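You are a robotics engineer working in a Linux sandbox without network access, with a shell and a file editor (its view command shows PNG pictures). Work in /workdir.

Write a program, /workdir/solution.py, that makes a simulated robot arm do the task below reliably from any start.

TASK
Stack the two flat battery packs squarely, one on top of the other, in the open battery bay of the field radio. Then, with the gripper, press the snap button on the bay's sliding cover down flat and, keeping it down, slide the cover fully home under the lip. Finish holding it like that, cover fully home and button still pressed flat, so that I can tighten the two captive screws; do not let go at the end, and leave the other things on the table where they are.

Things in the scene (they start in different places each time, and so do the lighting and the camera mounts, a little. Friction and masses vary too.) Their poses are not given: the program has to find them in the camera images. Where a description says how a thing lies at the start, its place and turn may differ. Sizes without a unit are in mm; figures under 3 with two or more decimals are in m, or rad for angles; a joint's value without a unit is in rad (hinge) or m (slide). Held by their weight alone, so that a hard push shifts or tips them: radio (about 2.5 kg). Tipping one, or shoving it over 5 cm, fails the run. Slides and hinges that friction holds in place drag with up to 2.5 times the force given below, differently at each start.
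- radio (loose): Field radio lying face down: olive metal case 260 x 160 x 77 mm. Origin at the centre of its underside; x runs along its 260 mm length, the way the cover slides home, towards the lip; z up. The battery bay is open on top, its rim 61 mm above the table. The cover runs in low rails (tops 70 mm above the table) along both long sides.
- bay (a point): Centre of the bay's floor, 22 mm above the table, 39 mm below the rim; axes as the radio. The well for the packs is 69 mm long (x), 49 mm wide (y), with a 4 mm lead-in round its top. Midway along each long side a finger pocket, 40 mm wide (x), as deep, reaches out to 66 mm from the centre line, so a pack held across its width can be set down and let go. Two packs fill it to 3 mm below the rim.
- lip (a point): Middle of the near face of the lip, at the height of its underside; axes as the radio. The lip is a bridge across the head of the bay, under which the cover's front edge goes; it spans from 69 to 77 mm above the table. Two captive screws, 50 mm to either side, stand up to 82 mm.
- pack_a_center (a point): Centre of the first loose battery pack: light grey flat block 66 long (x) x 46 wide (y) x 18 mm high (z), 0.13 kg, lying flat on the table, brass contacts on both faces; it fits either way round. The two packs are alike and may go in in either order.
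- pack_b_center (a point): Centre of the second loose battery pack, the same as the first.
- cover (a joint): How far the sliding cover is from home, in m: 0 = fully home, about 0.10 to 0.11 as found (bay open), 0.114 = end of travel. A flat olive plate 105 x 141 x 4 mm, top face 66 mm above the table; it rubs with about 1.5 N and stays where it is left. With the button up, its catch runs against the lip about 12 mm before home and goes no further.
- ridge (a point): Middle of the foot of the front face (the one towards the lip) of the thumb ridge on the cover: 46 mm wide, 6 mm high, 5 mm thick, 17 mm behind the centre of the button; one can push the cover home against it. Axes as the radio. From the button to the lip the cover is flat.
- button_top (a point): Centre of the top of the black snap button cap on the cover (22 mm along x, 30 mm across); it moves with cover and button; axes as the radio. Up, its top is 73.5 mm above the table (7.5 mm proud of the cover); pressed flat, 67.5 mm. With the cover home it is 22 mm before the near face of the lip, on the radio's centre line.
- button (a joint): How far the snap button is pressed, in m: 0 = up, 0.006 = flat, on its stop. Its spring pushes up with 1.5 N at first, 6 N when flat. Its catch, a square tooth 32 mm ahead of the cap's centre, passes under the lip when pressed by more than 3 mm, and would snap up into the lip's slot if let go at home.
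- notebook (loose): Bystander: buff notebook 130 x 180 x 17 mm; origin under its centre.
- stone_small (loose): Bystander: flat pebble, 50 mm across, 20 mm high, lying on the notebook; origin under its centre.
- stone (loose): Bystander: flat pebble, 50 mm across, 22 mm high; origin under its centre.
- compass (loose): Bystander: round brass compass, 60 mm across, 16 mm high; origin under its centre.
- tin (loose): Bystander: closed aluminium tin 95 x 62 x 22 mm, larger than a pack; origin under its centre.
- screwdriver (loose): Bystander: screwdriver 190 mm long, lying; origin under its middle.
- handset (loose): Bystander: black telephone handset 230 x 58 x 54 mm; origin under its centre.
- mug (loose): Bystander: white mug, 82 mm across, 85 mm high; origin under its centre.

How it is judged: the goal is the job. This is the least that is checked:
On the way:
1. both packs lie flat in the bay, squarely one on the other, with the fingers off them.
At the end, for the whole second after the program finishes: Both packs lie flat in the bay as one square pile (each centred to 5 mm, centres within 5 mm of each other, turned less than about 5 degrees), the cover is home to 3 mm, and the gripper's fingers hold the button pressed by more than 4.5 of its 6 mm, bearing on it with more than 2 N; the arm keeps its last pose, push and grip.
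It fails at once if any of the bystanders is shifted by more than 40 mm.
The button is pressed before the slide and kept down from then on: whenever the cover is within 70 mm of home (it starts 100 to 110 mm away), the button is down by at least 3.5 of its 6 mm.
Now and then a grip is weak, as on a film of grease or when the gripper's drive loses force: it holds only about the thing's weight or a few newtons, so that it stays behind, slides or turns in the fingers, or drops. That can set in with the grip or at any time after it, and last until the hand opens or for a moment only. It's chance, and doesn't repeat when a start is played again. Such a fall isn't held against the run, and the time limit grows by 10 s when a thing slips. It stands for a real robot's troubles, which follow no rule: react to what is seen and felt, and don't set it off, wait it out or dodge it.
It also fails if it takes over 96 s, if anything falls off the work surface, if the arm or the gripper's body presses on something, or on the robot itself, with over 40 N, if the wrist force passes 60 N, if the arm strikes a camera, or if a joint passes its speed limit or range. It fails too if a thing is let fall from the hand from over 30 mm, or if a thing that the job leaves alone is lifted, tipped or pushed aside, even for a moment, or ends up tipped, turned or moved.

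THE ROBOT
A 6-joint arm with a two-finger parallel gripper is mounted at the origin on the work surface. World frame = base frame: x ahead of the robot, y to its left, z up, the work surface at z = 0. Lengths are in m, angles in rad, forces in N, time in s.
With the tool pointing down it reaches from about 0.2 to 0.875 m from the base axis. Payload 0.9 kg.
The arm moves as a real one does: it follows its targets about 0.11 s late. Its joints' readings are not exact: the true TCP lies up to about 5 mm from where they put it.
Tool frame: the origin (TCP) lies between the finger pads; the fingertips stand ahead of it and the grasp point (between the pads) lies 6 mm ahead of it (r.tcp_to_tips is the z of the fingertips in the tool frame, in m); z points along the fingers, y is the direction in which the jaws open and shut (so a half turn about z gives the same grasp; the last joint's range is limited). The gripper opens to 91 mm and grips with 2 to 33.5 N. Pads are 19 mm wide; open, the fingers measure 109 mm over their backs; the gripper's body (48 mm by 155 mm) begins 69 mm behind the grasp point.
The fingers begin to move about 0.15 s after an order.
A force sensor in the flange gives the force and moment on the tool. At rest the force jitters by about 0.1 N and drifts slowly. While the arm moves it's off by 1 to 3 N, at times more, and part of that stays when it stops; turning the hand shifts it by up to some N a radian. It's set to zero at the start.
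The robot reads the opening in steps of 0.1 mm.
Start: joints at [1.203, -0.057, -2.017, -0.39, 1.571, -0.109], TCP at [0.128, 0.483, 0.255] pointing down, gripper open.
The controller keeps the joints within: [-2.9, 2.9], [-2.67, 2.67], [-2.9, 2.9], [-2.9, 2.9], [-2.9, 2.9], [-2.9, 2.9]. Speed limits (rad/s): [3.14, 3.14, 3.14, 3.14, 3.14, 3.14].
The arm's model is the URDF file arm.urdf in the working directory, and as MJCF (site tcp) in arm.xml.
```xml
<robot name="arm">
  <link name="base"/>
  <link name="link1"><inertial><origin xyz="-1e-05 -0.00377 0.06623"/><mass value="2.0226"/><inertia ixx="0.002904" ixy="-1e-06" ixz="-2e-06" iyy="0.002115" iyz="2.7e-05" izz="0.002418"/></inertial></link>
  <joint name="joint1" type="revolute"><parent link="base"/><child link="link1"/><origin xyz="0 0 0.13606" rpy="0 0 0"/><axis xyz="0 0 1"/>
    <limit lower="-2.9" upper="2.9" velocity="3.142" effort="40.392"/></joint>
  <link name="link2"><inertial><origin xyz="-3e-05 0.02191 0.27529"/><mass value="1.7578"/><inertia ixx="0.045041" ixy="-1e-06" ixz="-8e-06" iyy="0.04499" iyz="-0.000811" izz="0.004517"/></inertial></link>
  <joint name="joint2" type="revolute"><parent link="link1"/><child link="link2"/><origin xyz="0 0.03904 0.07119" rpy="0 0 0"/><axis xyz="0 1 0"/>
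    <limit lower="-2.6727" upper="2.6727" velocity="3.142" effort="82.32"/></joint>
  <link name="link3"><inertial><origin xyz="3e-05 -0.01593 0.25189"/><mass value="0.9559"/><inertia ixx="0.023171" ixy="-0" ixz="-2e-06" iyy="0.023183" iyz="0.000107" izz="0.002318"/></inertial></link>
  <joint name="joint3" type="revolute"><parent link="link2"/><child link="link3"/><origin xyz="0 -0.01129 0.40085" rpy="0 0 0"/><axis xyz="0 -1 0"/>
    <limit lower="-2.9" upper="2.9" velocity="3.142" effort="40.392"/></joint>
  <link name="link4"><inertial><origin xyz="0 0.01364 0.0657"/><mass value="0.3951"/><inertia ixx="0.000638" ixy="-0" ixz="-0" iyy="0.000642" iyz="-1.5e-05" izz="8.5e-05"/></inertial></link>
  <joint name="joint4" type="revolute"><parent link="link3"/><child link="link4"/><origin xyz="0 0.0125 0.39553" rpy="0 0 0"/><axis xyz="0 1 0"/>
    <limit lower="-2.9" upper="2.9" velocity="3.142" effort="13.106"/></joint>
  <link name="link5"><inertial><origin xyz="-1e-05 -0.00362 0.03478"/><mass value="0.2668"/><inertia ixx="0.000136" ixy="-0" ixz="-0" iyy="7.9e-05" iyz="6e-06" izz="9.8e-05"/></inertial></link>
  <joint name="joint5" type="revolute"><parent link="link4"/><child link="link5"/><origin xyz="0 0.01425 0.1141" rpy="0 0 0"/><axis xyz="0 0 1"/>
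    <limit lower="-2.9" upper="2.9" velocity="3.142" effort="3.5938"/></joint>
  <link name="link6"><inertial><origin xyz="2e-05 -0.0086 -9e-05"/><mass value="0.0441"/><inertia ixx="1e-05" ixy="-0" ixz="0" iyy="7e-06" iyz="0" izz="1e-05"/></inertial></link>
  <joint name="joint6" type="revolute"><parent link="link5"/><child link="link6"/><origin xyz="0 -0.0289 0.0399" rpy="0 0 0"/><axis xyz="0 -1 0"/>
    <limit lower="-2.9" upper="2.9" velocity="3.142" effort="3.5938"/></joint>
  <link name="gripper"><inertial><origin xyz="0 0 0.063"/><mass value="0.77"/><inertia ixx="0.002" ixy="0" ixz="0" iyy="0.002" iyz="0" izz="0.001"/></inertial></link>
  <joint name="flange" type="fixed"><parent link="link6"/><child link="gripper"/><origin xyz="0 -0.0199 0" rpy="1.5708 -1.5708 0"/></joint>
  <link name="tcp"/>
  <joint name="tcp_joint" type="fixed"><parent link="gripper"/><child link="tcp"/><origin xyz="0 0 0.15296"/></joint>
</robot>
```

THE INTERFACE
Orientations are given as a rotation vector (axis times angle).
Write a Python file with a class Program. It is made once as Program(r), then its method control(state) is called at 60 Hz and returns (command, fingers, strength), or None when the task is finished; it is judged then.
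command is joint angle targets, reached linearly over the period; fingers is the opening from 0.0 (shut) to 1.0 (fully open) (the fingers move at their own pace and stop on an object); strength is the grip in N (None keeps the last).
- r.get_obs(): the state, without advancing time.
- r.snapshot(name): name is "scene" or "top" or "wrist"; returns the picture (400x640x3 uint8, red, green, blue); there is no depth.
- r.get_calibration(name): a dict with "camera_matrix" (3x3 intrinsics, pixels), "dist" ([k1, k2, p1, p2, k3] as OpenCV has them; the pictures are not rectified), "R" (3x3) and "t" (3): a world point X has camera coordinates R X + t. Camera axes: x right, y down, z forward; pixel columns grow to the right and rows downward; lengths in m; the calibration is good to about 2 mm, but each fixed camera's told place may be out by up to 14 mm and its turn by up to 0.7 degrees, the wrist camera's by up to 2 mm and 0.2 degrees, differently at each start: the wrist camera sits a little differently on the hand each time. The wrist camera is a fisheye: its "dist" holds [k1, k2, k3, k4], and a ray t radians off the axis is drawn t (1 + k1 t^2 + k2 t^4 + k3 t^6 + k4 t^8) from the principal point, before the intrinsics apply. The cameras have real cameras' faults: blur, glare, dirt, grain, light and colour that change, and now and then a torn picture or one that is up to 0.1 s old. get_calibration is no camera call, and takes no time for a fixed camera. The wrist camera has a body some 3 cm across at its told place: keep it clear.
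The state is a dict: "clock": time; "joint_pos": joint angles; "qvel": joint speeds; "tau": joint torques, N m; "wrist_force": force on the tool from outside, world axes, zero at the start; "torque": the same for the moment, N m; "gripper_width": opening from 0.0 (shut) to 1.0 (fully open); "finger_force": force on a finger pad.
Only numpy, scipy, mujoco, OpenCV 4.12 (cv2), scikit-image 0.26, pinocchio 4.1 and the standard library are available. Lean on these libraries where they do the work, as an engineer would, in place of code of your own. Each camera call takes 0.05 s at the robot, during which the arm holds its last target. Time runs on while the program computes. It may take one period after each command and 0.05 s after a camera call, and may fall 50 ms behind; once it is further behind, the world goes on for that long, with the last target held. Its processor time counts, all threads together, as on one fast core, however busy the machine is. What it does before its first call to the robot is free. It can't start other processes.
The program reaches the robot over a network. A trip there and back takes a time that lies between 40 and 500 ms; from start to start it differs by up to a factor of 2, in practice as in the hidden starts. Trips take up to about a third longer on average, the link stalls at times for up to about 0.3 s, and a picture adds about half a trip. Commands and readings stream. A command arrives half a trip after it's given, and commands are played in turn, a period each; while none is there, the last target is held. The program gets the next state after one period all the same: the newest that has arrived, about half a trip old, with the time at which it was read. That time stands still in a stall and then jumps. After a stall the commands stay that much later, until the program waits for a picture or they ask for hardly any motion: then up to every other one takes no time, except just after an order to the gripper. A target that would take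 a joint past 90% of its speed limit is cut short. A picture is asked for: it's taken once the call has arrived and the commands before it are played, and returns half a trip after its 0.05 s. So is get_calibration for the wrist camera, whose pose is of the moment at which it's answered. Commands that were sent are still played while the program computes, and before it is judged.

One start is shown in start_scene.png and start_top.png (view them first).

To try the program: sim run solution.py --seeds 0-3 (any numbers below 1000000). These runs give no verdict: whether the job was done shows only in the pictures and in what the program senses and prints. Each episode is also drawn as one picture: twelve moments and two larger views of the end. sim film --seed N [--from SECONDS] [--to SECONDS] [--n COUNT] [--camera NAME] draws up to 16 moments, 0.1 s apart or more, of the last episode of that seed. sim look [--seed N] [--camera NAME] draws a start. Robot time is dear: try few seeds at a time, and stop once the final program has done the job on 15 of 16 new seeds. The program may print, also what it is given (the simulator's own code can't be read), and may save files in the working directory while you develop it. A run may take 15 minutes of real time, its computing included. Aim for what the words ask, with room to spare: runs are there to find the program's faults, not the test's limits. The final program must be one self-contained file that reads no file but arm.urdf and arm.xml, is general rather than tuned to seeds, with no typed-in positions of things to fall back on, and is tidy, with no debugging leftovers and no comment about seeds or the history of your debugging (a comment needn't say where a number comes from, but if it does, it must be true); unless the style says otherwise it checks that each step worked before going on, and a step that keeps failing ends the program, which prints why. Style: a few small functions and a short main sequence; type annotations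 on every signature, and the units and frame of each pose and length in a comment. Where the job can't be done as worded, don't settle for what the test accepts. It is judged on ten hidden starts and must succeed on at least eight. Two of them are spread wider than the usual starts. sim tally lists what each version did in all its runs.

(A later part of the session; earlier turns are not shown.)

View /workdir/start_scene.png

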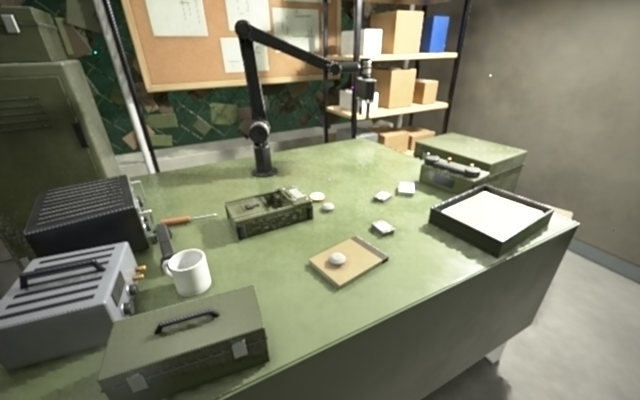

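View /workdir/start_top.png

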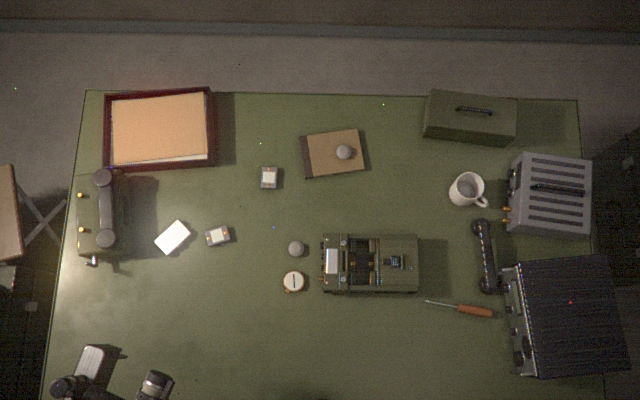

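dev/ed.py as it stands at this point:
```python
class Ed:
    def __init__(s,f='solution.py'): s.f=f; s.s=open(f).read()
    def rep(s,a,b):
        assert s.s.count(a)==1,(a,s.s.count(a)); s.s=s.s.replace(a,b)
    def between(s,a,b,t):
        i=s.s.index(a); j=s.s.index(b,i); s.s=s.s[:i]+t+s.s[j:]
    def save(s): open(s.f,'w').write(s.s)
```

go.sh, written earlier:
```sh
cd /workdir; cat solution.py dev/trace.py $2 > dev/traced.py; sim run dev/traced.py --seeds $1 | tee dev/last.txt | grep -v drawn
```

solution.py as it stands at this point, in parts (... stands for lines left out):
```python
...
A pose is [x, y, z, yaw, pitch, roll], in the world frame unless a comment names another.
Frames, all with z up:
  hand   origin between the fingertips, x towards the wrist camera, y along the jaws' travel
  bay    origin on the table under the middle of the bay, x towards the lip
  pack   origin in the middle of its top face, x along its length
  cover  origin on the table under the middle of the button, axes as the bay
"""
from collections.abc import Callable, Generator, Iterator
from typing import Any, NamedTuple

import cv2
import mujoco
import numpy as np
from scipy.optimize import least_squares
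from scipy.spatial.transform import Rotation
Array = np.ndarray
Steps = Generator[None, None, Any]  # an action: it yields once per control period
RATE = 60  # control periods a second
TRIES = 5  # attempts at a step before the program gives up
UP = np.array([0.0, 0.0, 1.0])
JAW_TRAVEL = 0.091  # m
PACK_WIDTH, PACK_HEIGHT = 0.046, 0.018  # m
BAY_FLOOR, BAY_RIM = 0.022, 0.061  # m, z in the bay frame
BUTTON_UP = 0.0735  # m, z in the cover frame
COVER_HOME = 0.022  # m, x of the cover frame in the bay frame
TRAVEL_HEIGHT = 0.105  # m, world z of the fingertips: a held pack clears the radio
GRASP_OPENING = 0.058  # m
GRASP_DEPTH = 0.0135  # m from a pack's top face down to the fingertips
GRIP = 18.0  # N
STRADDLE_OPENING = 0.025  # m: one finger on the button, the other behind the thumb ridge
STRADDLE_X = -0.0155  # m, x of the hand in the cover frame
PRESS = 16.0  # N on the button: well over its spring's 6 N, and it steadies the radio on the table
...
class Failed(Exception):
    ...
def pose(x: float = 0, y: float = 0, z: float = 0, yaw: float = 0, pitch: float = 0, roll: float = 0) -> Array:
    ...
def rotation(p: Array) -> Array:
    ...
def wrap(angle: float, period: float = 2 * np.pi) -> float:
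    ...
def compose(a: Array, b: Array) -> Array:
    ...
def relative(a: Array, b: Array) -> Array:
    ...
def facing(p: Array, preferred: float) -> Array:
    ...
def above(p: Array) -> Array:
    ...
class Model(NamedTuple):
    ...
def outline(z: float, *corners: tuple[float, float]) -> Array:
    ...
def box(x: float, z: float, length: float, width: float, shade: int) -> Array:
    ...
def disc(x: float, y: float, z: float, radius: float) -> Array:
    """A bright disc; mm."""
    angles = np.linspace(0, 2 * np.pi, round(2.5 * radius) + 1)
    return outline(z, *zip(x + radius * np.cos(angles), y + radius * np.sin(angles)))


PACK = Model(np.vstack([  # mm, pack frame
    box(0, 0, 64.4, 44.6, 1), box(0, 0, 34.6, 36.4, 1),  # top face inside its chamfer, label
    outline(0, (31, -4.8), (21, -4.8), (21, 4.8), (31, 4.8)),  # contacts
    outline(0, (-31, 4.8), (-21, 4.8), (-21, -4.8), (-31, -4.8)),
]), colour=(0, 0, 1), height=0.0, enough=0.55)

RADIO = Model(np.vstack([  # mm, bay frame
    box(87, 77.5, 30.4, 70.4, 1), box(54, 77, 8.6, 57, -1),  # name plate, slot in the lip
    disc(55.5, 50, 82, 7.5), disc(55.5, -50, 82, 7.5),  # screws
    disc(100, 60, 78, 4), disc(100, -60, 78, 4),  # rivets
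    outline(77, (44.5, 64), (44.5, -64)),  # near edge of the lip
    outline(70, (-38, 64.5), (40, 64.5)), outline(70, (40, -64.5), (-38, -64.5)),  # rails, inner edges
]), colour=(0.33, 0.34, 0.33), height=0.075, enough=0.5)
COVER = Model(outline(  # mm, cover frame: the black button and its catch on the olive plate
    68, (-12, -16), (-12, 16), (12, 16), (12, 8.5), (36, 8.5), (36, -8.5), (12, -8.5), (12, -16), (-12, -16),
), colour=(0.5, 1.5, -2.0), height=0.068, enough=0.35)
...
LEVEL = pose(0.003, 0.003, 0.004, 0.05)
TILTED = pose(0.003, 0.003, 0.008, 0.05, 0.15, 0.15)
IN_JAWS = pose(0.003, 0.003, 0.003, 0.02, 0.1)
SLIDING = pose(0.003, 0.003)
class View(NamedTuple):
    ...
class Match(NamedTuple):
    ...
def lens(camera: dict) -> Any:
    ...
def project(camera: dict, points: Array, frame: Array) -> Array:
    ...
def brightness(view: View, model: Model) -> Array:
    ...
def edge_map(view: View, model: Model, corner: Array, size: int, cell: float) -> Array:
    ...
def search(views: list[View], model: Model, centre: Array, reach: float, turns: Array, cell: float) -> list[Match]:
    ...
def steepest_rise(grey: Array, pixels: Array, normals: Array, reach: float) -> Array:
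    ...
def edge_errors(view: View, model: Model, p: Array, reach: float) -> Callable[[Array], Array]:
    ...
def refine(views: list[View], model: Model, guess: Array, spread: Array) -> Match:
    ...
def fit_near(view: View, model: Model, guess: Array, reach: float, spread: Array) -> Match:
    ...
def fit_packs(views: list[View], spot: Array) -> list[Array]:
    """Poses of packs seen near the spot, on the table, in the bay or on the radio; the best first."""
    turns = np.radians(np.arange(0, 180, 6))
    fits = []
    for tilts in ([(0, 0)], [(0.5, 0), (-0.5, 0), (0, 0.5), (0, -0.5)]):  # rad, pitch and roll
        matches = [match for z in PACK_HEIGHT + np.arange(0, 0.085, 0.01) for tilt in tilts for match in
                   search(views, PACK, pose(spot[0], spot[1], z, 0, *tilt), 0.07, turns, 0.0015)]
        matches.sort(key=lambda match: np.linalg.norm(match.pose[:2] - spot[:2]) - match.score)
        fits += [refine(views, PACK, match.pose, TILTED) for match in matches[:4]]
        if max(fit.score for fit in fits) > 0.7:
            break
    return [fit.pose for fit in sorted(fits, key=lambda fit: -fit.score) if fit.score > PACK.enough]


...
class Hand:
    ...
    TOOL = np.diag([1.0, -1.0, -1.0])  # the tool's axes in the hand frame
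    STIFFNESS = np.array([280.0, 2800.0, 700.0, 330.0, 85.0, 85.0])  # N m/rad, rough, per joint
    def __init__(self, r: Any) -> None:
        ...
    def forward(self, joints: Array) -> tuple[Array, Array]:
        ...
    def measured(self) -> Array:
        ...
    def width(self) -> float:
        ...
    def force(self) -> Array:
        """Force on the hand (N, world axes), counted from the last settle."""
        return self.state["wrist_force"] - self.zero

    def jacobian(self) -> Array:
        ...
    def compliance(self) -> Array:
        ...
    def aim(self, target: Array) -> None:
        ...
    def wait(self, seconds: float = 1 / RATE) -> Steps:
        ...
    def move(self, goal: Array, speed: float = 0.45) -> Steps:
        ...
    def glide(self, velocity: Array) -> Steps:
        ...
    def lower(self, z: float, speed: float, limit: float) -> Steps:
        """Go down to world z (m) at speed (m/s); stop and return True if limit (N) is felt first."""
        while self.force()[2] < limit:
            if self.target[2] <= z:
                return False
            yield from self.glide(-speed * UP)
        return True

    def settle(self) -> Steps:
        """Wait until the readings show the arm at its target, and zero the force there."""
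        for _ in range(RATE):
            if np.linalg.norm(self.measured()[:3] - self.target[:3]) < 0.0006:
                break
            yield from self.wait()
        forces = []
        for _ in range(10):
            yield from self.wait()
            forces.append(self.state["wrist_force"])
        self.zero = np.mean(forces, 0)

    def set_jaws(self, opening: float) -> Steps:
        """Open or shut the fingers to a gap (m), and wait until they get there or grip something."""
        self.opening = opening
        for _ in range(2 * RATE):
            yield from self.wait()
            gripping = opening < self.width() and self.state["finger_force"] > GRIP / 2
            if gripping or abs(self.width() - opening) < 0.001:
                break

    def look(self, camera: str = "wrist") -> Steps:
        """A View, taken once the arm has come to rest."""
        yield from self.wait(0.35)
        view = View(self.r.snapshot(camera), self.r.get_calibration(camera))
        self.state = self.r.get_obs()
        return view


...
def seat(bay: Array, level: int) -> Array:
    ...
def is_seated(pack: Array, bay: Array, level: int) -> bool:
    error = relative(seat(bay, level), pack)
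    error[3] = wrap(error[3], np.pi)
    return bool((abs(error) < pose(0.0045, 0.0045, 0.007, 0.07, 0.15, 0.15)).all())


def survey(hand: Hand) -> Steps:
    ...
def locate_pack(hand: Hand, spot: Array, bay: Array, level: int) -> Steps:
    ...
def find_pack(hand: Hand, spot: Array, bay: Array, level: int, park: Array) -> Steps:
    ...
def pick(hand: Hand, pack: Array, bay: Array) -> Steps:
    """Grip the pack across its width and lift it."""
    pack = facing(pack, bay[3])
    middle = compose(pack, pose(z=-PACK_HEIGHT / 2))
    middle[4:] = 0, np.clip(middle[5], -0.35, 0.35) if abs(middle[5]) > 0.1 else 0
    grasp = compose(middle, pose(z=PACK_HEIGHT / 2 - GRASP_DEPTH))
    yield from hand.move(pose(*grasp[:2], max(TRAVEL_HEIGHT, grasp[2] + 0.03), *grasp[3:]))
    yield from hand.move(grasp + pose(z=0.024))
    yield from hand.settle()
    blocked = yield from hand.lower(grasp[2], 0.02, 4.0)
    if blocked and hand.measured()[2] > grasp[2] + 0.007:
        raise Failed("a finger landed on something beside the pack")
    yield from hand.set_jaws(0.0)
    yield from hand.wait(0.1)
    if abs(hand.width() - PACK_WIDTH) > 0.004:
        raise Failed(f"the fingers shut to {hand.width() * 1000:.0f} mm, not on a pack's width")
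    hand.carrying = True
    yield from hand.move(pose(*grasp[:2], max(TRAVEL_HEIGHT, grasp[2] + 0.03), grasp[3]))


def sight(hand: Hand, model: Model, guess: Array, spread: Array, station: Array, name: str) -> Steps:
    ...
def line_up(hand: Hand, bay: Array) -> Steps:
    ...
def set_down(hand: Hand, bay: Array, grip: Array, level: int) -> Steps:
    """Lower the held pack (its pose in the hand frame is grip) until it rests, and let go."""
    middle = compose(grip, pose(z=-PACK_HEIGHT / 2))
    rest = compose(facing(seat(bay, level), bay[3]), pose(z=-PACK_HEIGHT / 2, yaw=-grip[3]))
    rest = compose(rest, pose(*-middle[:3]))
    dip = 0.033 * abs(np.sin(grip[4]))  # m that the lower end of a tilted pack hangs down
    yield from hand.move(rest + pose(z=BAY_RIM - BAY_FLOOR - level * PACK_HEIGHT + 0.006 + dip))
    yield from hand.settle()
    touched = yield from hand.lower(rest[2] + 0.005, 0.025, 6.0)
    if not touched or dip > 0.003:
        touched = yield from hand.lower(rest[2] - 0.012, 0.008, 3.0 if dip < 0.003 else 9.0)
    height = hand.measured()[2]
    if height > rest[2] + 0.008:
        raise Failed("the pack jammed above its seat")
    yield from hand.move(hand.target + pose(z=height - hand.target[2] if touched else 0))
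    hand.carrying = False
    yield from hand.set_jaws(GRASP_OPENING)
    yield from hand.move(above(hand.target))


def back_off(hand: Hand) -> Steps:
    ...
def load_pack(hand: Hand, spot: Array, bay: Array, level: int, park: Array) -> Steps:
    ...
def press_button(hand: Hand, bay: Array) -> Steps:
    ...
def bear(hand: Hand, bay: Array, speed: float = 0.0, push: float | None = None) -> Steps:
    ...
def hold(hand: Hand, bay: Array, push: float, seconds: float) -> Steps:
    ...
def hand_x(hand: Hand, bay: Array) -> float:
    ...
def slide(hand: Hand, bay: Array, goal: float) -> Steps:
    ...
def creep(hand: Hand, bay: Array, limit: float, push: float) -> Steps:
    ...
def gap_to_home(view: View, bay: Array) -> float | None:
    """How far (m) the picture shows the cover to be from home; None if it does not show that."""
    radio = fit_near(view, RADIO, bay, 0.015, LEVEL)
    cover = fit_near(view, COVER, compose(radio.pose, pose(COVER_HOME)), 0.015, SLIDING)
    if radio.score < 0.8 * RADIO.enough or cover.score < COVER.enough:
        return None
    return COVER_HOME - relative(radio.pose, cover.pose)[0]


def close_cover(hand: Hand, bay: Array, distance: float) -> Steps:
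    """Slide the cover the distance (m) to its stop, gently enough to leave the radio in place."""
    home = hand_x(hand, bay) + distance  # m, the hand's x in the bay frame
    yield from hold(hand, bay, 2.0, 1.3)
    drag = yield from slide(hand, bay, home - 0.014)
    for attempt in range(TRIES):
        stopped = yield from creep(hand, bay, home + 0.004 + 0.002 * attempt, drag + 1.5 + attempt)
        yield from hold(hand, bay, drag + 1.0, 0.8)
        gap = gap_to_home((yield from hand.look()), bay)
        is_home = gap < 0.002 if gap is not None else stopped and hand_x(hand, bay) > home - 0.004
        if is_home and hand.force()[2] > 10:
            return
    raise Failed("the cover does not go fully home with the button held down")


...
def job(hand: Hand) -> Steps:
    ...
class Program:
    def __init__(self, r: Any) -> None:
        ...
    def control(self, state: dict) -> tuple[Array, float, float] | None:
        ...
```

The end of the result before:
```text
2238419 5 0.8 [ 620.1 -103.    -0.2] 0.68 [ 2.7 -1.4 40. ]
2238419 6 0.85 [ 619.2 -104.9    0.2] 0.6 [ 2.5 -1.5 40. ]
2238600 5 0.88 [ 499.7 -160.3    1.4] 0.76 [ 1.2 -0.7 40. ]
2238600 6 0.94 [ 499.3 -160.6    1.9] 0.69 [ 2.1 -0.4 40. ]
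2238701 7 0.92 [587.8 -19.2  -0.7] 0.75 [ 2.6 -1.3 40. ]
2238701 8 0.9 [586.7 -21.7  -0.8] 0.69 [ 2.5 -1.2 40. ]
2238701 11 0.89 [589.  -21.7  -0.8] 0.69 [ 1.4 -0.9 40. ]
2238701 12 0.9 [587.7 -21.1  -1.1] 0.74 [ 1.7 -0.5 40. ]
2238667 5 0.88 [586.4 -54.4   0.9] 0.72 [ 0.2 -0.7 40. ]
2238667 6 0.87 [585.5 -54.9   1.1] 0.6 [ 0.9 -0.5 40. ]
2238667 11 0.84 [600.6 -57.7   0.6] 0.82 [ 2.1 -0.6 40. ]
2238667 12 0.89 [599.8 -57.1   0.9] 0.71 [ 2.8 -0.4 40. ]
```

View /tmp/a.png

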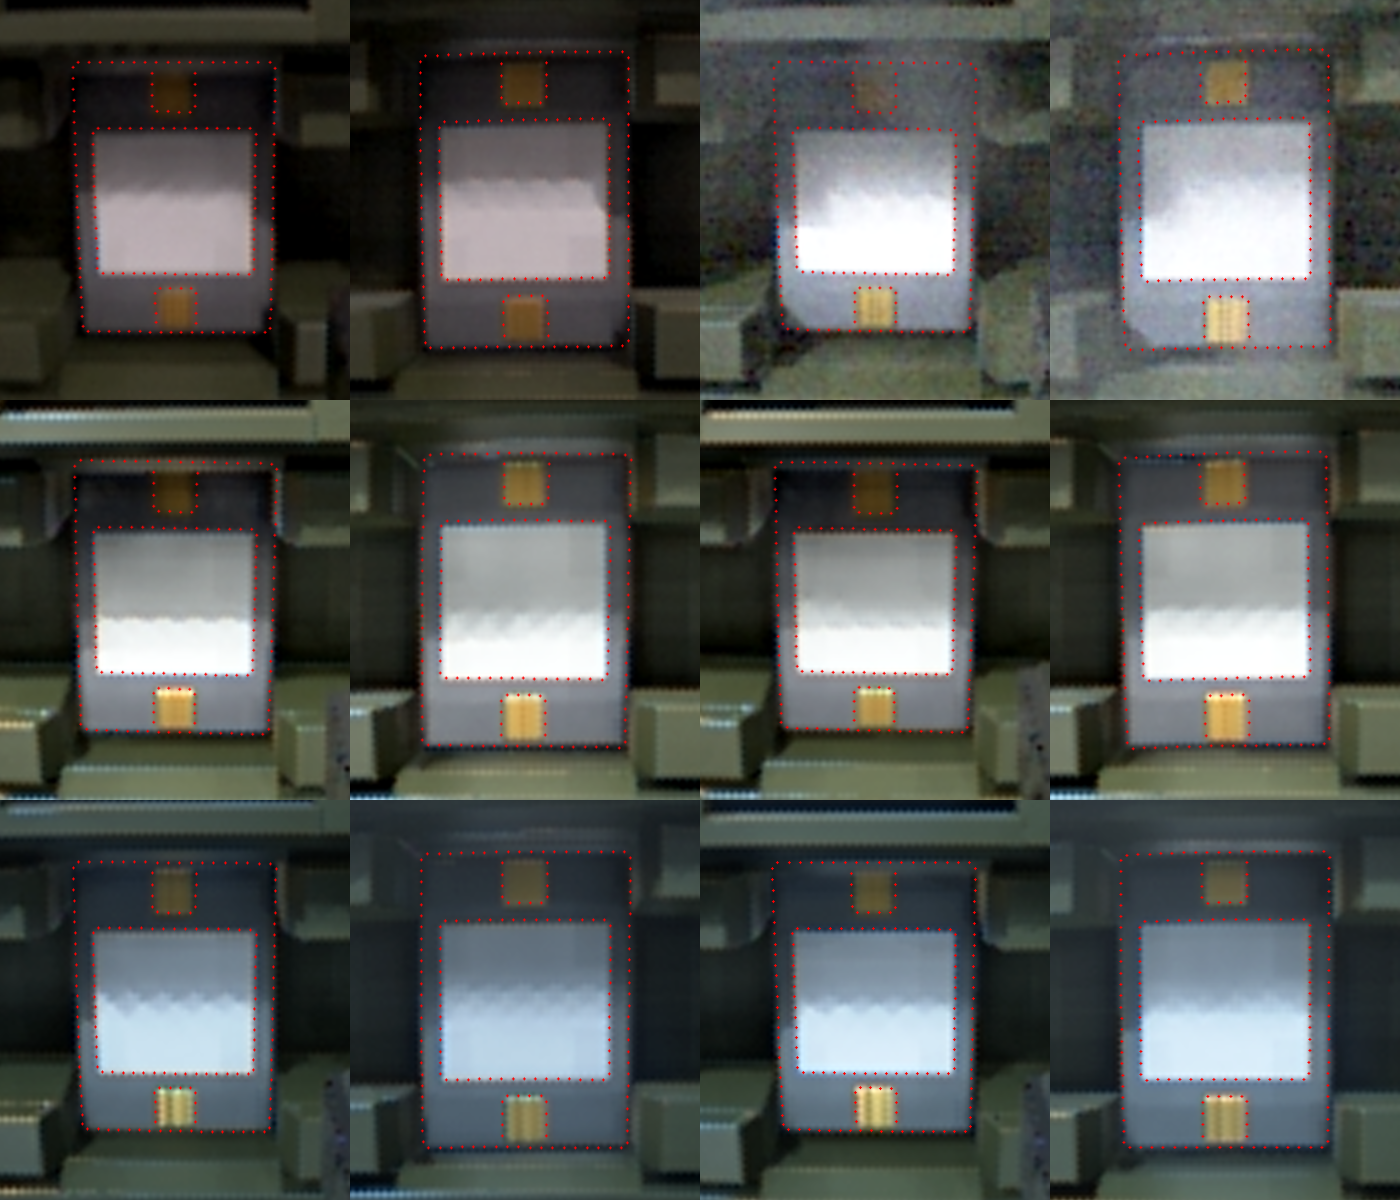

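```bash
cd /workdir; cat > dev/t8.py <<'E'
import pickle,sys,numpy as np
np.set_printoptions(suppress=True,precision=2,linewidth=200)
for n,t0,t1 in [(2238419,17.5,19.7),(2238701,24.3,26.5)]:
    L,P=pickle.load(open(f'dev/data/r{n}.pkl','rb'))
    for r in L[(L[:,0]>t0)&(L[:,0]<t1)][::3]: print('%.2f'%r[0],r[1:4]*1000,(r[7:10]-r[1:4])*1000,np.degrees(r[10:13]-r[4:7]))
E
python dev/t8.py
```

```text
17.53 [ 618.81 -102.08  104.63] [ -1.67   0.46 -50.93] [-0.   -0.04  0.27]
17.58 [ 618.81 -102.08  105.  ] [ -1.25   0.35 -39.8 ] [-0.   -0.03  0.19]
17.62 [ 619.11 -102.95  105.  ] [ -1.15   1.12 -30.16] [ 0.12 -0.02  0.12]
17.68 [ 619.6  -104.38  105.  ] [ -1.21   2.46 -19.51] [ 0.32 -0.02  0.02]
17.73 [ 619.62 -104.43  105.  ] [ -0.87   2.49 -10.84] [ 0.33 -0.01 -0.06]
17.77 [ 619.62 -104.43  105.  ] [-0.66  2.57 -4.84] [ 0.34 -0.   -0.11]
17.82 [ 619.62 -104.43  105.  ] [-0.64  2.78 -1.64] [ 0.36 -0.   -0.1 ]
17.88 [ 619.62 -104.43  105.  ] [-0.72  3.08 -0.66] [ 0.39 -0.01 -0.03]
17.93 [ 619.62 -104.43  105.  ] [-0.65  2.92 -0.43] [ 0.34 -0.02  0.04]
17.98 [ 619.62 -104.43  105.  ] [-0.51  1.92 -0.09] [ 0.23 -0.    0.02]
18.02 [ 619.62 -104.43  105.  ] [-0.41  0.99  0.18] [ 0.13 -0.   -0.  ]
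18.34 [ 619.6  -104.55  105.  ] [-0.23 -0.88  0.42] [-0.07  0.06 -0.02]
18.38 [ 619.36 -106.04  105.  ] [0.03 0.66 0.32] [-0.06  0.06 -0.02]
18.43 [ 618.68 -110.11  105.  ] [0.76 4.93 0.24] [-0.06  0.01 -0.01]
18.48 [ 617.53 -117.04  105.  ] [ 1.91 11.85  0.17] [-0.06  0.02 -0.01]
18.53 [ 615.98 -126.35  105.  ] [ 3.47 21.19  0.11] [-0.05  0.01 -0.  ]
18.58 [ 614.2  -137.11  105.  ] [ 5.28 31.92  0.08] [ 0.1  -0.01 -0.  ]
18.63 [ 612.37 -148.08  105.  ] [ 6.57 39.53  0.04] [ 0.24 -0.04 -0.  ]
18.68 [ 610.72 -158.01  105.  ] [ 7.19 42.88  0.03] [ 0.28 -0.04 -0.01]
18.73 [ 609.43 -165.81  105.  ] [ 7.08 41.84  0.02] [ 0.23 -0.   -0.  ]
18.78 [ 608.59 -170.84  105.  ] [ 6.35 37.17  0.03] [ 0.17 -0.   -0.  ]
18.83 [ 608.22 -173.11  105.  ] [ 4.99 28.91  0.03] [ 0.13  0.01 -0.  ]
18.88 [ 608.15 -173.49  105.  ] [ 3.26 18.8   0.03] [ 0.04  0.01 -0.  ]
18.93 [ 608.15 -173.49  105.  ] [0.98 7.79 0.05] [-0.18  0.44  0.07]
18.98 [ 608.15 -173.49  105.  ] [0.   2.14 0.05] [-0.29  0.35  0.06]
19.03 [ 608.15 -173.49  105.  ] [-0.48 -0.72  0.03] [-0.28  0.27  0.05]
19.08 [ 608.15 -173.49  105.  ] [-0.59 -1.59 -0.01] [-0.23  0.2   0.04]
19.13 [ 608.15 -173.49  105.  ] [-0.52 -1.5  -0.03] [-0.17  0.15  0.03]
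19.18 [ 608.15 -173.49  105.  ] [-0.37 -1.1  -0.03] [-0.13  0.05  0.01]
19.23 [ 608.15 -173.49  105.  ] [-0.19 -0.63 -0.03] [-0.12 -0.08 -0.01]
24.32 [587.44 -19.53 103.4 ] [ -1.42  -0.91 -35.56] [-0.06  0.2   0.17]
24.37 [587.44 -19.53 104.88] [ -0.91  -0.8  -25.54] [-0.06  0.14  0.08]
24.43 [587.44 -19.59 105.  ] [ -0.42  -0.57 -14.23] [-0.06  0.09 -0.01]
24.48 [587.46 -20.93 105.  ] [-0.18  0.96 -7.14] [-0.22  0.08 -0.08]
24.52 [587.46 -21.3  105.  ] [-0.11  1.58 -3.42] [-0.24  0.07 -0.09]
24.56 [587.46 -21.3  105.  ] [-0.2   1.91 -1.53] [-0.2   0.08 -0.07]
24.62 [587.46 -21.3  105.  ] [-0.52  2.75 -0.87] [-0.02 -0.03  0.05]
24.68 [587.46 -21.3  105.  ] [-0.74  2.04 -0.97] [ 0.06 -0.01  0.1 ]
24.72 [587.46 -21.3  105.  ] [-0.79  1.29 -0.96] [0.06 0.03 0.11]
24.77 [587.46 -21.3  105.  ] [-0.7   0.51 -0.85] [0.02 0.03 0.1 ]
24.82 [587.46 -21.3  105.  ] [-0.6  -0.22 -0.72] [-0.03  0.03  0.08]
24.87 [587.46 -21.31 105.  ] [-0.11 -0.17 -0.31] [-0.07 -0.12  0.06]
25.18 [587.19 -22.13 105.  ] [ 0.19  0.69 -0.26] [-0.06 -0.12  0.06]
25.23 [586.17 -25.14 105.  ] [ 1.23  3.73 -0.2 ] [-0.06 -0.12  0.05]
25.26 [584.24 -30.9  105.  ] [ 3.18  9.49 -0.17] [-0.06 -0.12  0.05]
25.32 [581.47 -39.18 105.  ] [ 5.97 17.76 -0.03] [-0.02 -0.13  0.03]
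25.38 [578.12 -49.18 105.  ] [ 9.4  27.71  0.57] [ 0.15 -0.16 -0.02]
25.43 [574.56 -59.79 105.  ] [12.16 35.31  1.  ] [ 0.24 -0.16 -0.06]
25.48 [571.2  -69.79 105.  ] [13.59 39.37  1.02] [ 0.26 -0.14 -0.07]
25.52 [568.43 -78.06 105.  ] [14.07 40.8   0.9 ] [ 0.24 -0.11 -0.07]
25.57 [566.5  -83.82 105.  ] [12.74 36.85  0.74] [ 0.2  -0.08 -0.05]
25.62 [565.49 -86.84 105.  ] [10.36 29.53  0.67] [ 0.15 -0.06 -0.04]
25.67 [565.21 -87.65 105.  ] [ 7.36 20.03  0.67] [ 0.04 -0.05 -0.04]
25.72 [565.21 -87.67 105.  ] [4.15 9.17 0.66] [-0.16  0.38 -0.09]
25.77 [565.21 -87.67 105.  ] [2.13 3.46 0.61] [-0.26  0.29 -0.07]
25.82 [565.21 -87.67 105.  ] [ 0.76 -0.04  0.48] [-0.24  0.22 -0.06]
25.87 [565.21 -87.67 105.  ] [ 0.32 -0.89  0.38] [-0.21  0.17 -0.04]
25.93 [565.21 -87.67 105.  ] [ 0.11 -1.01  0.28] [-0.15  0.12 -0.03]
25.98 [565.21 -87.67 105.  ] [ 0.07 -0.76  0.21] [-0.1   0.06 -0.02]
26.02 [565.21 -87.67 105.  ] [ 0.09 -0.47  0.16] [-0.09 -0.01 -0.01]
```

```bash
cd /workdir; python - <<'E'
import sys; sys.path.insert(0,'dev')
from ed import Ed
e=Ed()
e.rep("box(0, 0, 64.4, 44.6, 1), box(0, 0, 34.6, 36.4, 1)","box(0, 0, 64, 44, 1), box(0, 0, 34.2, 36, 1)")
e.between("    def settle(self)","    def set_jaws",'''    def rest(self) -> Steps:
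        """Wait until the readings show that the arm has stopped swaying."""
        yield from self.wait(0.3)
        since, place = self.state["clock"], self.measured()[:3]
        for _ in range(RATE):
            yield from self.wait()
            if np.linalg.norm(self.measured()[:3] - place) > 0.0005:
                since, place = self.state["clock"], self.measured()[:3]
            elif self.state["clock"] - since > 0.12:
                return

    def tare(self) -> Steps:
        """Come to rest and zero the force there."""
        yield from self.rest()
        forces = []
        for _ in range(6):
            yield from self.wait()
            forces.append(self.state["wrist_force"])
        self.zero = np.mean(forces, 0)

''')
e.s=e.s.replace("hand.settle()","hand.tare()").replace("last settle","last tare")
e.rep("        yield from self.wait(0.35)\n","        yield from self.rest()\n")
e.rep('"""Go down to world z (m) at speed (m/s); stop and return True if limit (N) is felt first."""','"""Advance along the fingers to world z (m) at speed (m/s); True if limit (N) is felt first."""')
e.rep("self.glide(-speed * UP)","self.glide(-speed * rotation(self.target) @ UP)")
e.rep('''    yield from hand.move(pose(*grasp[:2], max(TRAVEL_HEIGHT, grasp[2] + 0.03), *grasp[3:]))
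    yield from hand.move(grasp + pose(z=0.024))
''','''    clear = compose(grasp, pose(z=max(TRAVEL_HEIGHT - grasp[2], 0.035)))
    yield from hand.move(pose(*hand.target[:2], clear[2], hand.target[3]))
    yield from hand.move(clear)
    yield from hand.move(compose(grasp, pose(z=0.024)))
''')
e.rep("    yield from hand.move(pose(*grasp[:2], max(TRAVEL_HEIGHT, grasp[2] + 0.03), grasp[3]))\n","    yield from hand.move(pose(*grasp[:2], clear[2], grasp[3]))\n")
e.rep('''        if max(fit.score for fit in fits) > 0.7:
            break
    return [fit.pose for fit in sorted(fits, key=lambda fit: -fit.score) if fit.score > PACK.enough]
''','''        if max(fit.score for fit in fits) > 0.65:
            break
    fits.sort(key=lambda fit: 0.3 * np.hypot(*fit.pose[4:]) - fit.score)  # in doubt, a pack lies level
    return [fit.pose for fit in fits if fit.score > PACK.enough]
''')
e.rep("pose(0.0045, 0.0045, 0.007, 0.07, 0.15, 0.15)","pose(0.005, 0.005, 0.008, 0.07, 0.17, 0.17)")
e.rep("cover = fit_near(view, COVER, compose(radio.pose","button = COVER._replace(edges=COVER.edges[COVER.edges[:, 0] < 0.02])  # the lip hides the catch\n    cover = fit_near(view, button, compose(radio.pose")
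e.rep("> home - 0.004\n","> home - 0.007\n")
e.rep("Callable, Generator, Iterator","Callable, Generator")
e.save()
E
cat > dev/drop.py <<'E'

# dev only: let the pack go at chosen places to exercise the recovery
_P2=Program
_DROPS=[]
_lu=line_up
def line_up(hand,bay):
    if _DROPS and _DROPS[0] is not None:
        d=_DROPS.pop(0)
        bay=yield from sight(hand,RADIO,bay,LEVEL,above(bay),'radio')
        g=compose(bay,pose(*d)); yield from hand.move(above(g)); yield from hand.move(g); _say('DROP',d)
        hand.opening=.056; yield from hand.wait(.6); hand.opening=0.; yield from hand.wait(2)
    elif _DROPS: _DROPS.pop(0)
    return (yield from _lu(hand,bay))
E
(cat dev/drop.py; echo "_DROPS[:]=[(-.014,0,.085,0),None,(0.004,.012,.085,.1)]") > dev/d1.py; bash dev/go.sh 8 dev/d1.py
cat > dev/ev.sh <<'E'
cd /workdir; for f in $(grep -o 'dev/data/r[0-9]*' dev/last.txt); do echo $f; grep -v "lower False" $f.txt | cut -c1-150; done
E
bash dev/ev.sh
```

```text
seed 8: ran (82.94 s, 4.28 s of it while the program computed)
  peaks (forces smoothed over 0.04 s; joint_speed as a share of its limit): {'wrist_N': 17.02, 'joint_speed': 0.58}
  printed:
    pack 1: the pack slipped out of the fingers
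    pack 2: the pack slipped out of the fingers
    Done: packs stacked, cover home, button held down.
    dev/data/r2241280
1 run
dev/data/r2241280
  0.6 survey [ 473. -195.    0.  105.    0.    0.] [632.5 195.   18.  120.    0.    0. ] [377.5 240.   18.  100.    0.    0. ] [ 460.  -112.5   18.   
  6.5    fit PACK 2 pic 2 (0.90 [626.  206.3  18.5 115.6  -1.    1.7])
  6.5    fit PACK 2 pic 2 (0.90 [626.  206.2  18.5 115.6  -1.1   1.6])
  6.5    fit PACK 2 pic 2 (0.91 [626.  206.2  18.5 115.6  -1.1   1.3])
  6.5    fit PACK 2 pic 2 (0.39 [621.4 215.   45.9 116.2  -1.6  11.4])
 11.4 pick None | at [623.  206.2  38.6 115.6  -0.1   0.5] F [-0.7 -0.1 -3.4]
 14.0    fit RADIO 1 pic 3 (0.84 [ 472.3 -182.6    1.1  103.7    0.     0. ])
 14.4 DROP (-0.014, 0, 0.085, 0)
 19.0    fit PACK 2 pic 5 (0.57 [ 474.4 -186.2   38.3  102.3  -12.9    3.2])
 19.0    fit PACK 2 pic 5 (0.52 [ 471.5 -189.    18.9  104.3   11.8    1.1])
 19.0    fit PACK 2 pic 5 (0.76 [ 473.8 -181.9   42.1  103.    -5.1    2.2])
 19.0    fit PACK 2 pic 5 (0.75 [ 473.8 -181.9   42.1  102.9   -5.     2.2])
 19.0    seated 0 False [12.4 -4.2  2.1 -2.  -5.1  2.2]
 24.0 pick None | at [ 472.5 -179.9   82.5  102.8   -0.3    0. ] F [-0.1 -0.3 -0.5]
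 25.2    fit RADIO 1 pic 6 (0.87 [ 472.2 -182.9    1.   103.7    0.     0. ])
 26.4    fit RADIO 1 pic 7 (0.85 [ 471.9 -183.2    0.6  103.6    0.     0. ])
 26.4    fit PACK 1 pic 7 (0.80 [ 472.5 -183.   101.3  104.3    2.1   -0. ])
 26.4 line_up [ 471.9 -183.2    0.6  103.6    0.     0. ] [-0.2 -0.2 11.4  0.6  2.1  0. ] | at [ 472.3 -182.8   89.9  103.7   -0.    -0. ] F [ 0.5  0.
 29.9    lower True to 17.2 meas 28.2 [-1.5  1.   4.1]
 31.1 set_down None | at [ 470.3 -184.2   82.3  102.8    0.1    0.2] F [-0.4 -0.2  2.1]
 33.4    fit PACK 2 pic 9 (0.58 [ 473.9 -187.    37.3  102.5   -9.8    2.8])
 33.4    fit PACK 2 pic 9 (0.67 [ 472.2 -178.7   47.2  104.1    3.4   -7.6])
 33.4    fit PACK 2 pic 9 (0.81 [ 473.2 -183.3   40.2  103.2   -3.6    1.6])
 33.4    fit PACK 2 pic 9 (0.60 [ 471.2 -190.8   18.5  104.8   13.8   -2.6])
 33.4    seated 0 True [-0.4 -1.2 -0.4 -0.3 -3.6  1.6]
 38.3    fit PACK 2 pic 11 (0.91 [371.4 248.9  18.6 103.   -1.3   0.5])
 38.3    fit PACK 2 pic 11 (0.92 [371.4 248.9  18.7 103.   -1.3   0.1])
 38.3    fit PACK 2 pic 11 (0.92 [371.4 248.9  18.7 103.   -1.2   0.4])
 38.3    fit PACK 2 pic 11 (0.46 [370.1 254.9  42.  102.9 -12.3   0.4])
 43.3 pick None | at [370.2 248.6  83.1 103.1   0.1   0.2] F [ 0.2  1.5 -1.1]
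 46.0    fit RADIO 1 pic 12 (0.86 [ 472.2 -182.7    0.8  103.7    0.     0. ])
 46.5 DROP (0.004, 0.012, 0.085, 0.1)
 50.9    fit PACK 2 pic 14 (0.63 [ 471.7 -181.3   67.4  104.6    1.    18. ])
 50.9    fit PACK 2 pic 14 (0.59 [ 472.  -181.2   67.5  104.1    0.5   14.6])
 50.9    fit PACK 2 pic 14 (0.56 [ 468.4 -180.9   75.4  106.5   10.6    8.6])
 50.9    fit PACK 2 pic 14 (0.84 [ 471.  -181.5   67.7  103.8   -1.4   25.2])
 50.9    seated 0 False [ 1.8  0.5 27.1  0.3 -1.4 25.2]
 50.9    seated 1 False [ 1.8  0.5  9.1  0.3 -1.4 25.2]
 55.2 pick None | at [ 464.9 -182.1   79.4  103.8   -0.3    8.8] F [-1.   0.2 -2.5]
 56.3    fit RADIO 1 pic 15 (0.83 [ 472.5 -182.3    1.1  103.7    0.     0. ])
 57.4    fit RADIO 1 pic 16 (0.86 [ 472.9 -181.     0.7  103.8    0.     0. ])
 57.4    fit PACK 1 pic 16 (0.83 [ 472.6 -181.1   99.   103.5    1.2   -0. ])
 57.4 line_up [ 472.9 -181.     0.7  103.8    0.     0. ] [ 1.1 -0.3  9.  -0.2  1.2 -0. ] | at [ 472.6 -182.2   90.   103.7   -0.    -0. ] F [-0.6 -0.
 60.1    lower True to 37.7 meas 49.4 [-0.6  0.4  3.3]
 61.3 set_down None | at [ 471.3 -181.1   64.3  103.9   -0.3    0.1] F [-0.6 -0.1  0.7]
 63.8    fit PACK 2 pic 18 (0.91 [ 472.9 -181.8   59.1  104.    -1.7    0.2])
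 63.8    fit PACK 2 pic 18 (0.92 [ 472.9 -181.8   59.   104.    -1.6    0.1])
 63.8    fit PACK 2 pic 18 (0.86 [ 472.9 -181.8   59.   104.    -1.7   -0. ])
 63.8    fit PACK 2 pic 18 (0.43 [ 474.6 -184.2   44.   104.    -2.2   -6.7])
 63.8    seated 0 False [-0.8  0.2 18.3  0.3 -1.6  0.1]
 63.8    seated 1 True [-0.8  0.2  0.3  0.3 -1.6  0.1]
 66.6    fit COVER 1 pic 19 (0.68 [ 494.2 -270.7    0.7  103.8    0.     0. ])
 69.1    lower True to 58.2 meas 71.5 [-1.2  0.9  3.1]
 70.3    lower True to 58.2 meas 67.0 [-3.2  2.3  8.4]
 70.3 press_button 0.1142 | at [ 498.4 -285.8   67.    13.8    0.    -0.2] F [-3.2  2.3  8.4]
 77.7 slide 3.1737 | at [ 474.2 -188.3   66.4   13.4   -1.    -1.3] F [ 0.3 -3.2 16.6]
 79.7 creep True | at [ 470.9 -176.3   66.5   13.3   -1.    -1.4] F [ 2.5 -5.  13.5]
 81.2    fit RADIO 1 pic 20 (0.64 [ 473.1 -183.4    0.4  104.1    0.     0. ])
 81.2    fit COVER 1 pic 20 (0.60 [ 468.9 -162.3    0.4  104.1    0.     0. ])
 81.2 gap 0.0005617618580227579
 81.2 close_cover None | at [ 470.6 -175.9   66.5   13.2   -1.    -1.5] F [ 3.6 -6.  13. ]
```

```bash
cd /workdir; (cat dev/drop.py; echo "_DROPS[:]=[(.075,0.01,.105,0.3),None,(.115,.02,.105,.2)]") > dev/d1.py; bash dev/go.sh 9 dev/d1.py; bash dev/ev.sh | grep -v RADIO
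(cat dev/drop.py; echo "_DROPS[:]=[(.03,0.0,.105,0.1),None,(.012,.018,.105,.5)]") > dev/d1.py; bash dev/go.sh 10 dev/d1.py; bash dev/ev.sh | grep -v RADIO
```

```text
seed 9: ran (91.57 s, 9.03 s of it while the program computed)
  peaks (forces smoothed over 0.04 s; joint_speed as a share of its limit): {'wrist_N': 17.12, 'joint_speed': 0.59}
  printed:
    pack 1: the pack slipped out of the fingers
    pack 1: the pack slipped out of the fingers
    pack 2: the pack slipped out of the fingers
    Done: packs stacked, cover home, button held down.
    dev/data/r2242470
1 run
dev/data/r2242470
  0.6 survey [506. -87.   0. 100.   0.   0.] [657.5 310.   18.  140.    0.    0. ] [525.  152.5  18.   50.    0.    0. ] [ 655.  -417.5   18.    30.  
  5.7    fit PACK 2 pic 2 (0.82 [638.2 311.6  18.3 140.9  -1.2   2.4])
  5.7    fit PACK 2 pic 2 (0.91 [638.2 311.6  18.3 140.8  -1.2   2.8])
  5.7    fit PACK 2 pic 2 (0.87 [638.2 311.6  18.4 140.8  -1.2   2.5])
  5.7    fit PACK 2 pic 2 (0.90 [638.2 311.6  18.3 140.8  -1.3   2.7])
 13.7    fit PACK 2 pic 4 (0.91 [637.9 311.6  18.2 140.6  -1.2   1.6])
 13.7    fit PACK 2 pic 4 (0.89 [637.9 311.6  18.2 140.6  -1.3   1.5])
 13.7    fit PACK 2 pic 4 (0.90 [637.9 311.6  18.2 140.6  -1.2   1.7])
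 13.7    fit PACK 2 pic 4 (0.87 [637.9 311.6  18.1 140.7  -1.4   1.5])
 18.5 pick None | at [636.3 311.9  77.4 140.6  -0.2   0.1] F [-0.2 -0.6 -0.9]
 21.8 DROP (0.075, 0.01, 0.105, 0.3)
 25.7    fit PACK 2 pic 7 (0.75 [470.  -14.   93.9 120.   -0.6   1.4])
 25.7    fit PACK 2 pic 7 (0.77 [470.  -14.   94.  119.9  -0.6   1.4])
 25.7    fit PACK 2 pic 7 (0.57 [469.1 -14.8  90.1 120.5   3.4  27.2])
 25.7    fit PACK 2 pic 7 (0.41 [471.1 -21.5  59.1 121.    2.2  -5.4])
 29.9 pick None | at [467.8 -15.5  99.4 119.8  -0.    0.4] F [-0.4  0.7 -0.2]
 32.2    fit PACK 1 pic 9 (0.70 [497.6 -84.5 105.7 103.6   0.3  -0. ])
 32.2 line_up [495.3 -86.7   0.6 103.3   0.    0. ] [ 1.7 -2.4 16.   0.3  0.3 -0. ] | at [495.7 -86.7  89.7 103.3   0.   -0. ] F [ 0.1 -0.5 -1.7]
 35.6    lower True to 12.6 meas 26.1 [-2.7  4.3  4.2]
 36.7 set_down None | at [494.3 -89.   78.6 103.    0.2  -0.1] F [-0.8  0.9  1. ]
 39.0    fit PACK 2 pic 11 (0.61 [494.2 -94.2  19.9 104.7  14.6  13.5])
 39.0    fit PACK 2 pic 11 (0.60 [493.7 -94.6  19.8 104.8  13.4  -3.2])
 39.0    fit PACK 2 pic 11 (0.76 [495.8 -88.   38.8 103.   -2.1   1.3])
 39.0    fit PACK 2 pic 11 (0.61 [494.8 -83.   47.5 103.8   5.3 -10.7])
 39.0    seated 0 True [-1.4 -0.1 -1.7 -0.3 -2.1  1.3]
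 43.0    fit PACK 2 pic 13 (0.92 [510.1 149.6  18.6  46.8  -1.    0.6])
 43.0    fit PACK 2 pic 13 (0.93 [510.1 149.6  18.6  46.8  -0.9   0.6])
 43.0    fit PACK 2 pic 13 (0.66 [513.9 153.   26.6  47.3   4.8  -8.9])
 43.0    fit PACK 2 pic 13 (0.47 [516.8 156.6  42.   46.7  -7.    0.1])
 47.9 pick None | at [509.4 149.7  90.6  46.9   0.1   0. ] F [-0.8 -1.  -0.6]
 51.0 DROP (0.115, 0.02, 0.105, 0.2)
 54.8    fit PACK 2 pic 16 (0.60 [453.7  84.5  25.2  68.6  -1.   18.4])
 54.8    fit PACK 2 pic 16 (0.61 [453.7  84.5  25.1  68.6  -1.1  18.6])
 54.8    fit PACK 2 pic 16 (0.61 [453.7  84.5  25.3  68.4  -0.7  18.5])
 54.8    fit PACK 2 pic 16 (0.43 [473.9  -9.4  75.2  13.7  -0.    1.6])
 54.8    fit PACK 2 pic 16 (0.62 [453.7  84.4  25.1  68.5  -1.3  18.6])
 54.8    fit PACK 2 pic 16 (0.62 [453.7  84.5  25.1  68.4  -1.3  18.6])
 54.8    fit PACK 2 pic 16 (0.36 [455.7  89.8  25.7  69.   20.6  16.3])
 54.8    fit PACK 2 pic 16 (0.34 [455.2  89.   18.3  67.9 -25.5  18.1])
 62.4 pick None | at [449.7  82.3  63.4  68.2   0.5   7.5] F [-0.4 -0.8 -0.8]
 65.2    fit PACK 1 pic 18 (0.60 [498.2 -86.5 105.3 103.6   0.1   0. ])
 65.2 line_up [495.5 -87.    0.6 103.2   0.    0. ] [-0.5 -2.3 15.6  0.3  0.1  0. ] | at [495.8 -86.6  89.6 103.3  -0.    0. ] F [ 0.1  0.6 -0.1]
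 67.6    lower True to 31.0 meas 45.1 [-1.5  1.9  3.2]
 68.7 set_down None | at [492.1 -87.3  77.9 102.8  -0.1   0.1] F [-0.6 -0.7  0.7]
 70.8    fit PACK 2 pic 20 (0.53 [495.8 -88.   57.2 103.2  -0.4   0.8])
 70.8    fit PACK 2 pic 20 (0.55 [496.  -86.2  62.1 103.   -3.2  -0.3])
 70.8    fit PACK 2 pic 20 (0.56 [496.  -86.4  64.3 103.4   0.4  -5.4])
 70.8    fit PACK 2 pic 20 (0.54 [496.2 -87.3  60.2 103.1  -2.3   1.6])
 70.8    fit PACK 2 pic 20 (0.40 [495.8 -87.4  72.1 101.7  32.3  -3.7])
 70.8    fit PACK 2 pic 20 (0.57 [496.6 -89.   62.4 102.4 -12.2   0.7])
 70.8    fit PACK 2 pic 20 (0.40 [495.8 -81.6  89.9 102.7   8.4  22.5])
 70.8    fit PACK 2 pic 20 (0.42 [496.1 -83.5  87.6 102.9  -3.  -26.1])
 70.8    seated 0 False [ 0.5 -0.5 23.7  0.2  0.4 -5.4]
 70.8    seated 1 True [ 0.5 -0.5  5.7  0.2  0.4 -5.4]
 75.4    fit COVER 1 pic 21 (0.71 [ 516.4 -175.7    0.6  103.2    0.     0. ])
 77.9    lower True to 58.1 meas 71.1 [-2.1  0.4  3.4]
 79.0    lower True to 58.1 meas 66.9 [-4.2  0.7  8.2]
 79.0 press_button 0.1132 | at [ 520.5 -191.    66.9   13.2   -0.1   -0.1] F [-4.2  0.7  8.2]
 86.2 slide 2.0740 | at [497.3 -94.4  66.4  12.9  -1.2  -1.1] F [-0.1 -2.3 17.3]
 88.4 creep True | at [494.4 -83.1  66.5  12.9  -1.2  -1.1] F [ 1.3 -4.  15.2]
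 89.9    fit COVER 1 pic 22 (0.42 [491.9 -69.6   0.4 103.6   0.    0. ])
 89.9 gap 0.0011593482315718634
 89.9 close_cover None | at [494.2 -83.1  66.5  12.8  -1.2  -1.2] F [ 2.9 -4.  14.1]
seed 10: ran (57.75 s, 5.58 s of it while the program computed)
  peaks (forces smoothed over 0.04 s; joint_speed as a share of its limit): {'wrist_N': 16.98, 'joint_speed': 0.59}
  printed:
    pack 1: the pack slipped out of the fingers
    Done: packs stacked, cover home, button held down.
    dev/data/r2243185
1 run
dev/data/r2243185
  0.6 survey [ 530. -174.    0.   75.    0.    0.] [640.  192.5  18.   30.    0.    0. ] [510. 310.  18.  70.   0.   0.] [ 72.5 467.5  18.  160.    0.
  6.2    fit PACK 2 pic 2 (0.79 [636.2 195.3  16.5  29.7  -0.5   1.9])
  6.2    fit PACK 2 pic 2 (0.80 [636.2 195.3  16.5  29.7  -0.5   1.8])
  6.2    fit PACK 2 pic 2 (0.85 [636.2 195.3  16.6  29.7  -0.5   2.1])
  6.2    fit PACK 2 pic 2 (0.44 [642.3 194.5  40.8  30.1   7.1   3.5])
 11.0 pick None | at [635.4 195.6  90.2  29.8   0.1   0.1] F [ 0.8  0.7 -1.9]
 13.9 DROP (0.03, 0.0, 0.105, 0.1)
 17.8    fit PACK 2 pic 5 (0.57 [ 533.6 -174.5   41.1   74.9   -3.2    0.5])
 17.8    fit PACK 2 pic 5 (0.61 [ 533.6 -174.5   41.2   74.9   -3.3    0.8])
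 17.8    fit PACK 2 pic 5 (0.56 [ 534.6 -171.5   48.4   74.5   -3.8   -7.4])
 17.8    fit PACK 2 pic 5 (0.45 [ 535.1 -175.5   55.6   73.6   -3.    21.4])
 17.8    fit PACK 2 pic 5 (0.51 [ 534.4 -174.7   45.5   74.6    6.1    9.1])
 17.8    fit PACK 2 pic 5 (0.37 [ 534.6 -174.1   46.8   70.7  -28.5    5.8])
 17.8    fit PACK 2 pic 5 (0.45 [ 533.5 -176.4   41.3   74.8   19.8    0.8])
 17.8    fit PACK 2 pic 5 (0.33 [ 532.6 -177.3   41.    70.2  -29.2    1.3])
 17.8    seated 0 True [ 0.5 -3.6  1.2 -0.1 -3.3  0.8]
 24.8    fit PACK 2 pic 7 (0.90 [504.  309.1  17.7  72.3  -0.6   2.2])
 24.8    fit PACK 2 pic 7 (0.88 [504.  309.1  17.6  72.4  -0.5   2. ])
 24.8    fit PACK 2 pic 7 (0.89 [504.  309.1  17.6  72.4  -0.5   1.9])
 24.8    fit PACK 2 pic 7 (0.52 [506.7 316.4  43.8  71.8 -13.9   0.3])
 29.8 pick None | at [502.8 309.   88.8  72.3   0.1   0.1] F [-1.   0.1  0.1]
 33.4    fit PACK 1 pic 9 (0.76 [ 533.1 -173.7  102.    74.6    0.6   -0. ])
 33.4 line_up [ 533.2 -174.5   -1.    74.6    0.     0. ] [ 1.1  0.5 13.7 -0.   0.6 -0. ] | at [ 533.3 -174.9   88.3   74.6   -0.    -0. ] F [-0.2  0.
 36.0    lower True to 31.3 meas 44.0 [-1.1  0.5  3. ]
 37.1 set_down None | at [ 532.4 -176.6   90.9   74.6    0.2    0.1] F [ 0.2 -0.9  0.9]
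 39.2    fit PACK 2 pic 11 (0.82 [ 534.  -175.1   59.1   73.5   -2.1    2.6])
 39.2    fit PACK 2 pic 11 (0.84 [ 533.9 -175.2   58.7   73.5   -1.9    2.8])
 39.2    fit PACK 2 pic 11 (0.82 [ 534.2 -174.6   60.4   73.6   -2.7    3. ])
 39.2    fit PACK 2 pic 11 (0.86 [ 533.8 -175.4   58.    73.7   -1.2    2.9])
 39.2    seated 0 False [-0.7 -0.8 19.1 -0.9 -1.2  2.9]
 39.2    seated 1 True [-0.7 -0.8  1.1 -0.9 -1.2  2.9]
 42.0    fit COVER 1 pic 12 (0.55 [ 511.3 -257.3   -1.    74.6    0.     0. ])
 44.2    lower True to 56.5 meas 71.7 [-1.6  0.5  3.2]
 45.5    lower True to 56.5 meas 66.9 [-3.2  2.   8. ]
 45.5 press_button 0.1077 | at [ 507.9 -272.1   66.9  -15.4   -0.1   -0. ] F [-3.2  2.   8. ]
 52.4 slide 1.9600 | at [ 532.7 -181.4   66.3  -15.7   -1.3   -0.7] F [-1.1 -2.1 16.6]
 54.7 creep True | at [ 536.4 -168.    66.3  -15.8   -1.3   -0.8] F [-1.5 -3.9 15.8]
 56.1    fit COVER 1 pic 13 (0.58 [ 540.8 -154.8    0.6   74.9    0.     0. ])
 56.1 gap 0.000323287438087648
 56.1 close_cover None | at [ 536.4 -168.    66.3  -15.7   -1.3   -0.9] F [-1.3 -3.6 15.8]
```

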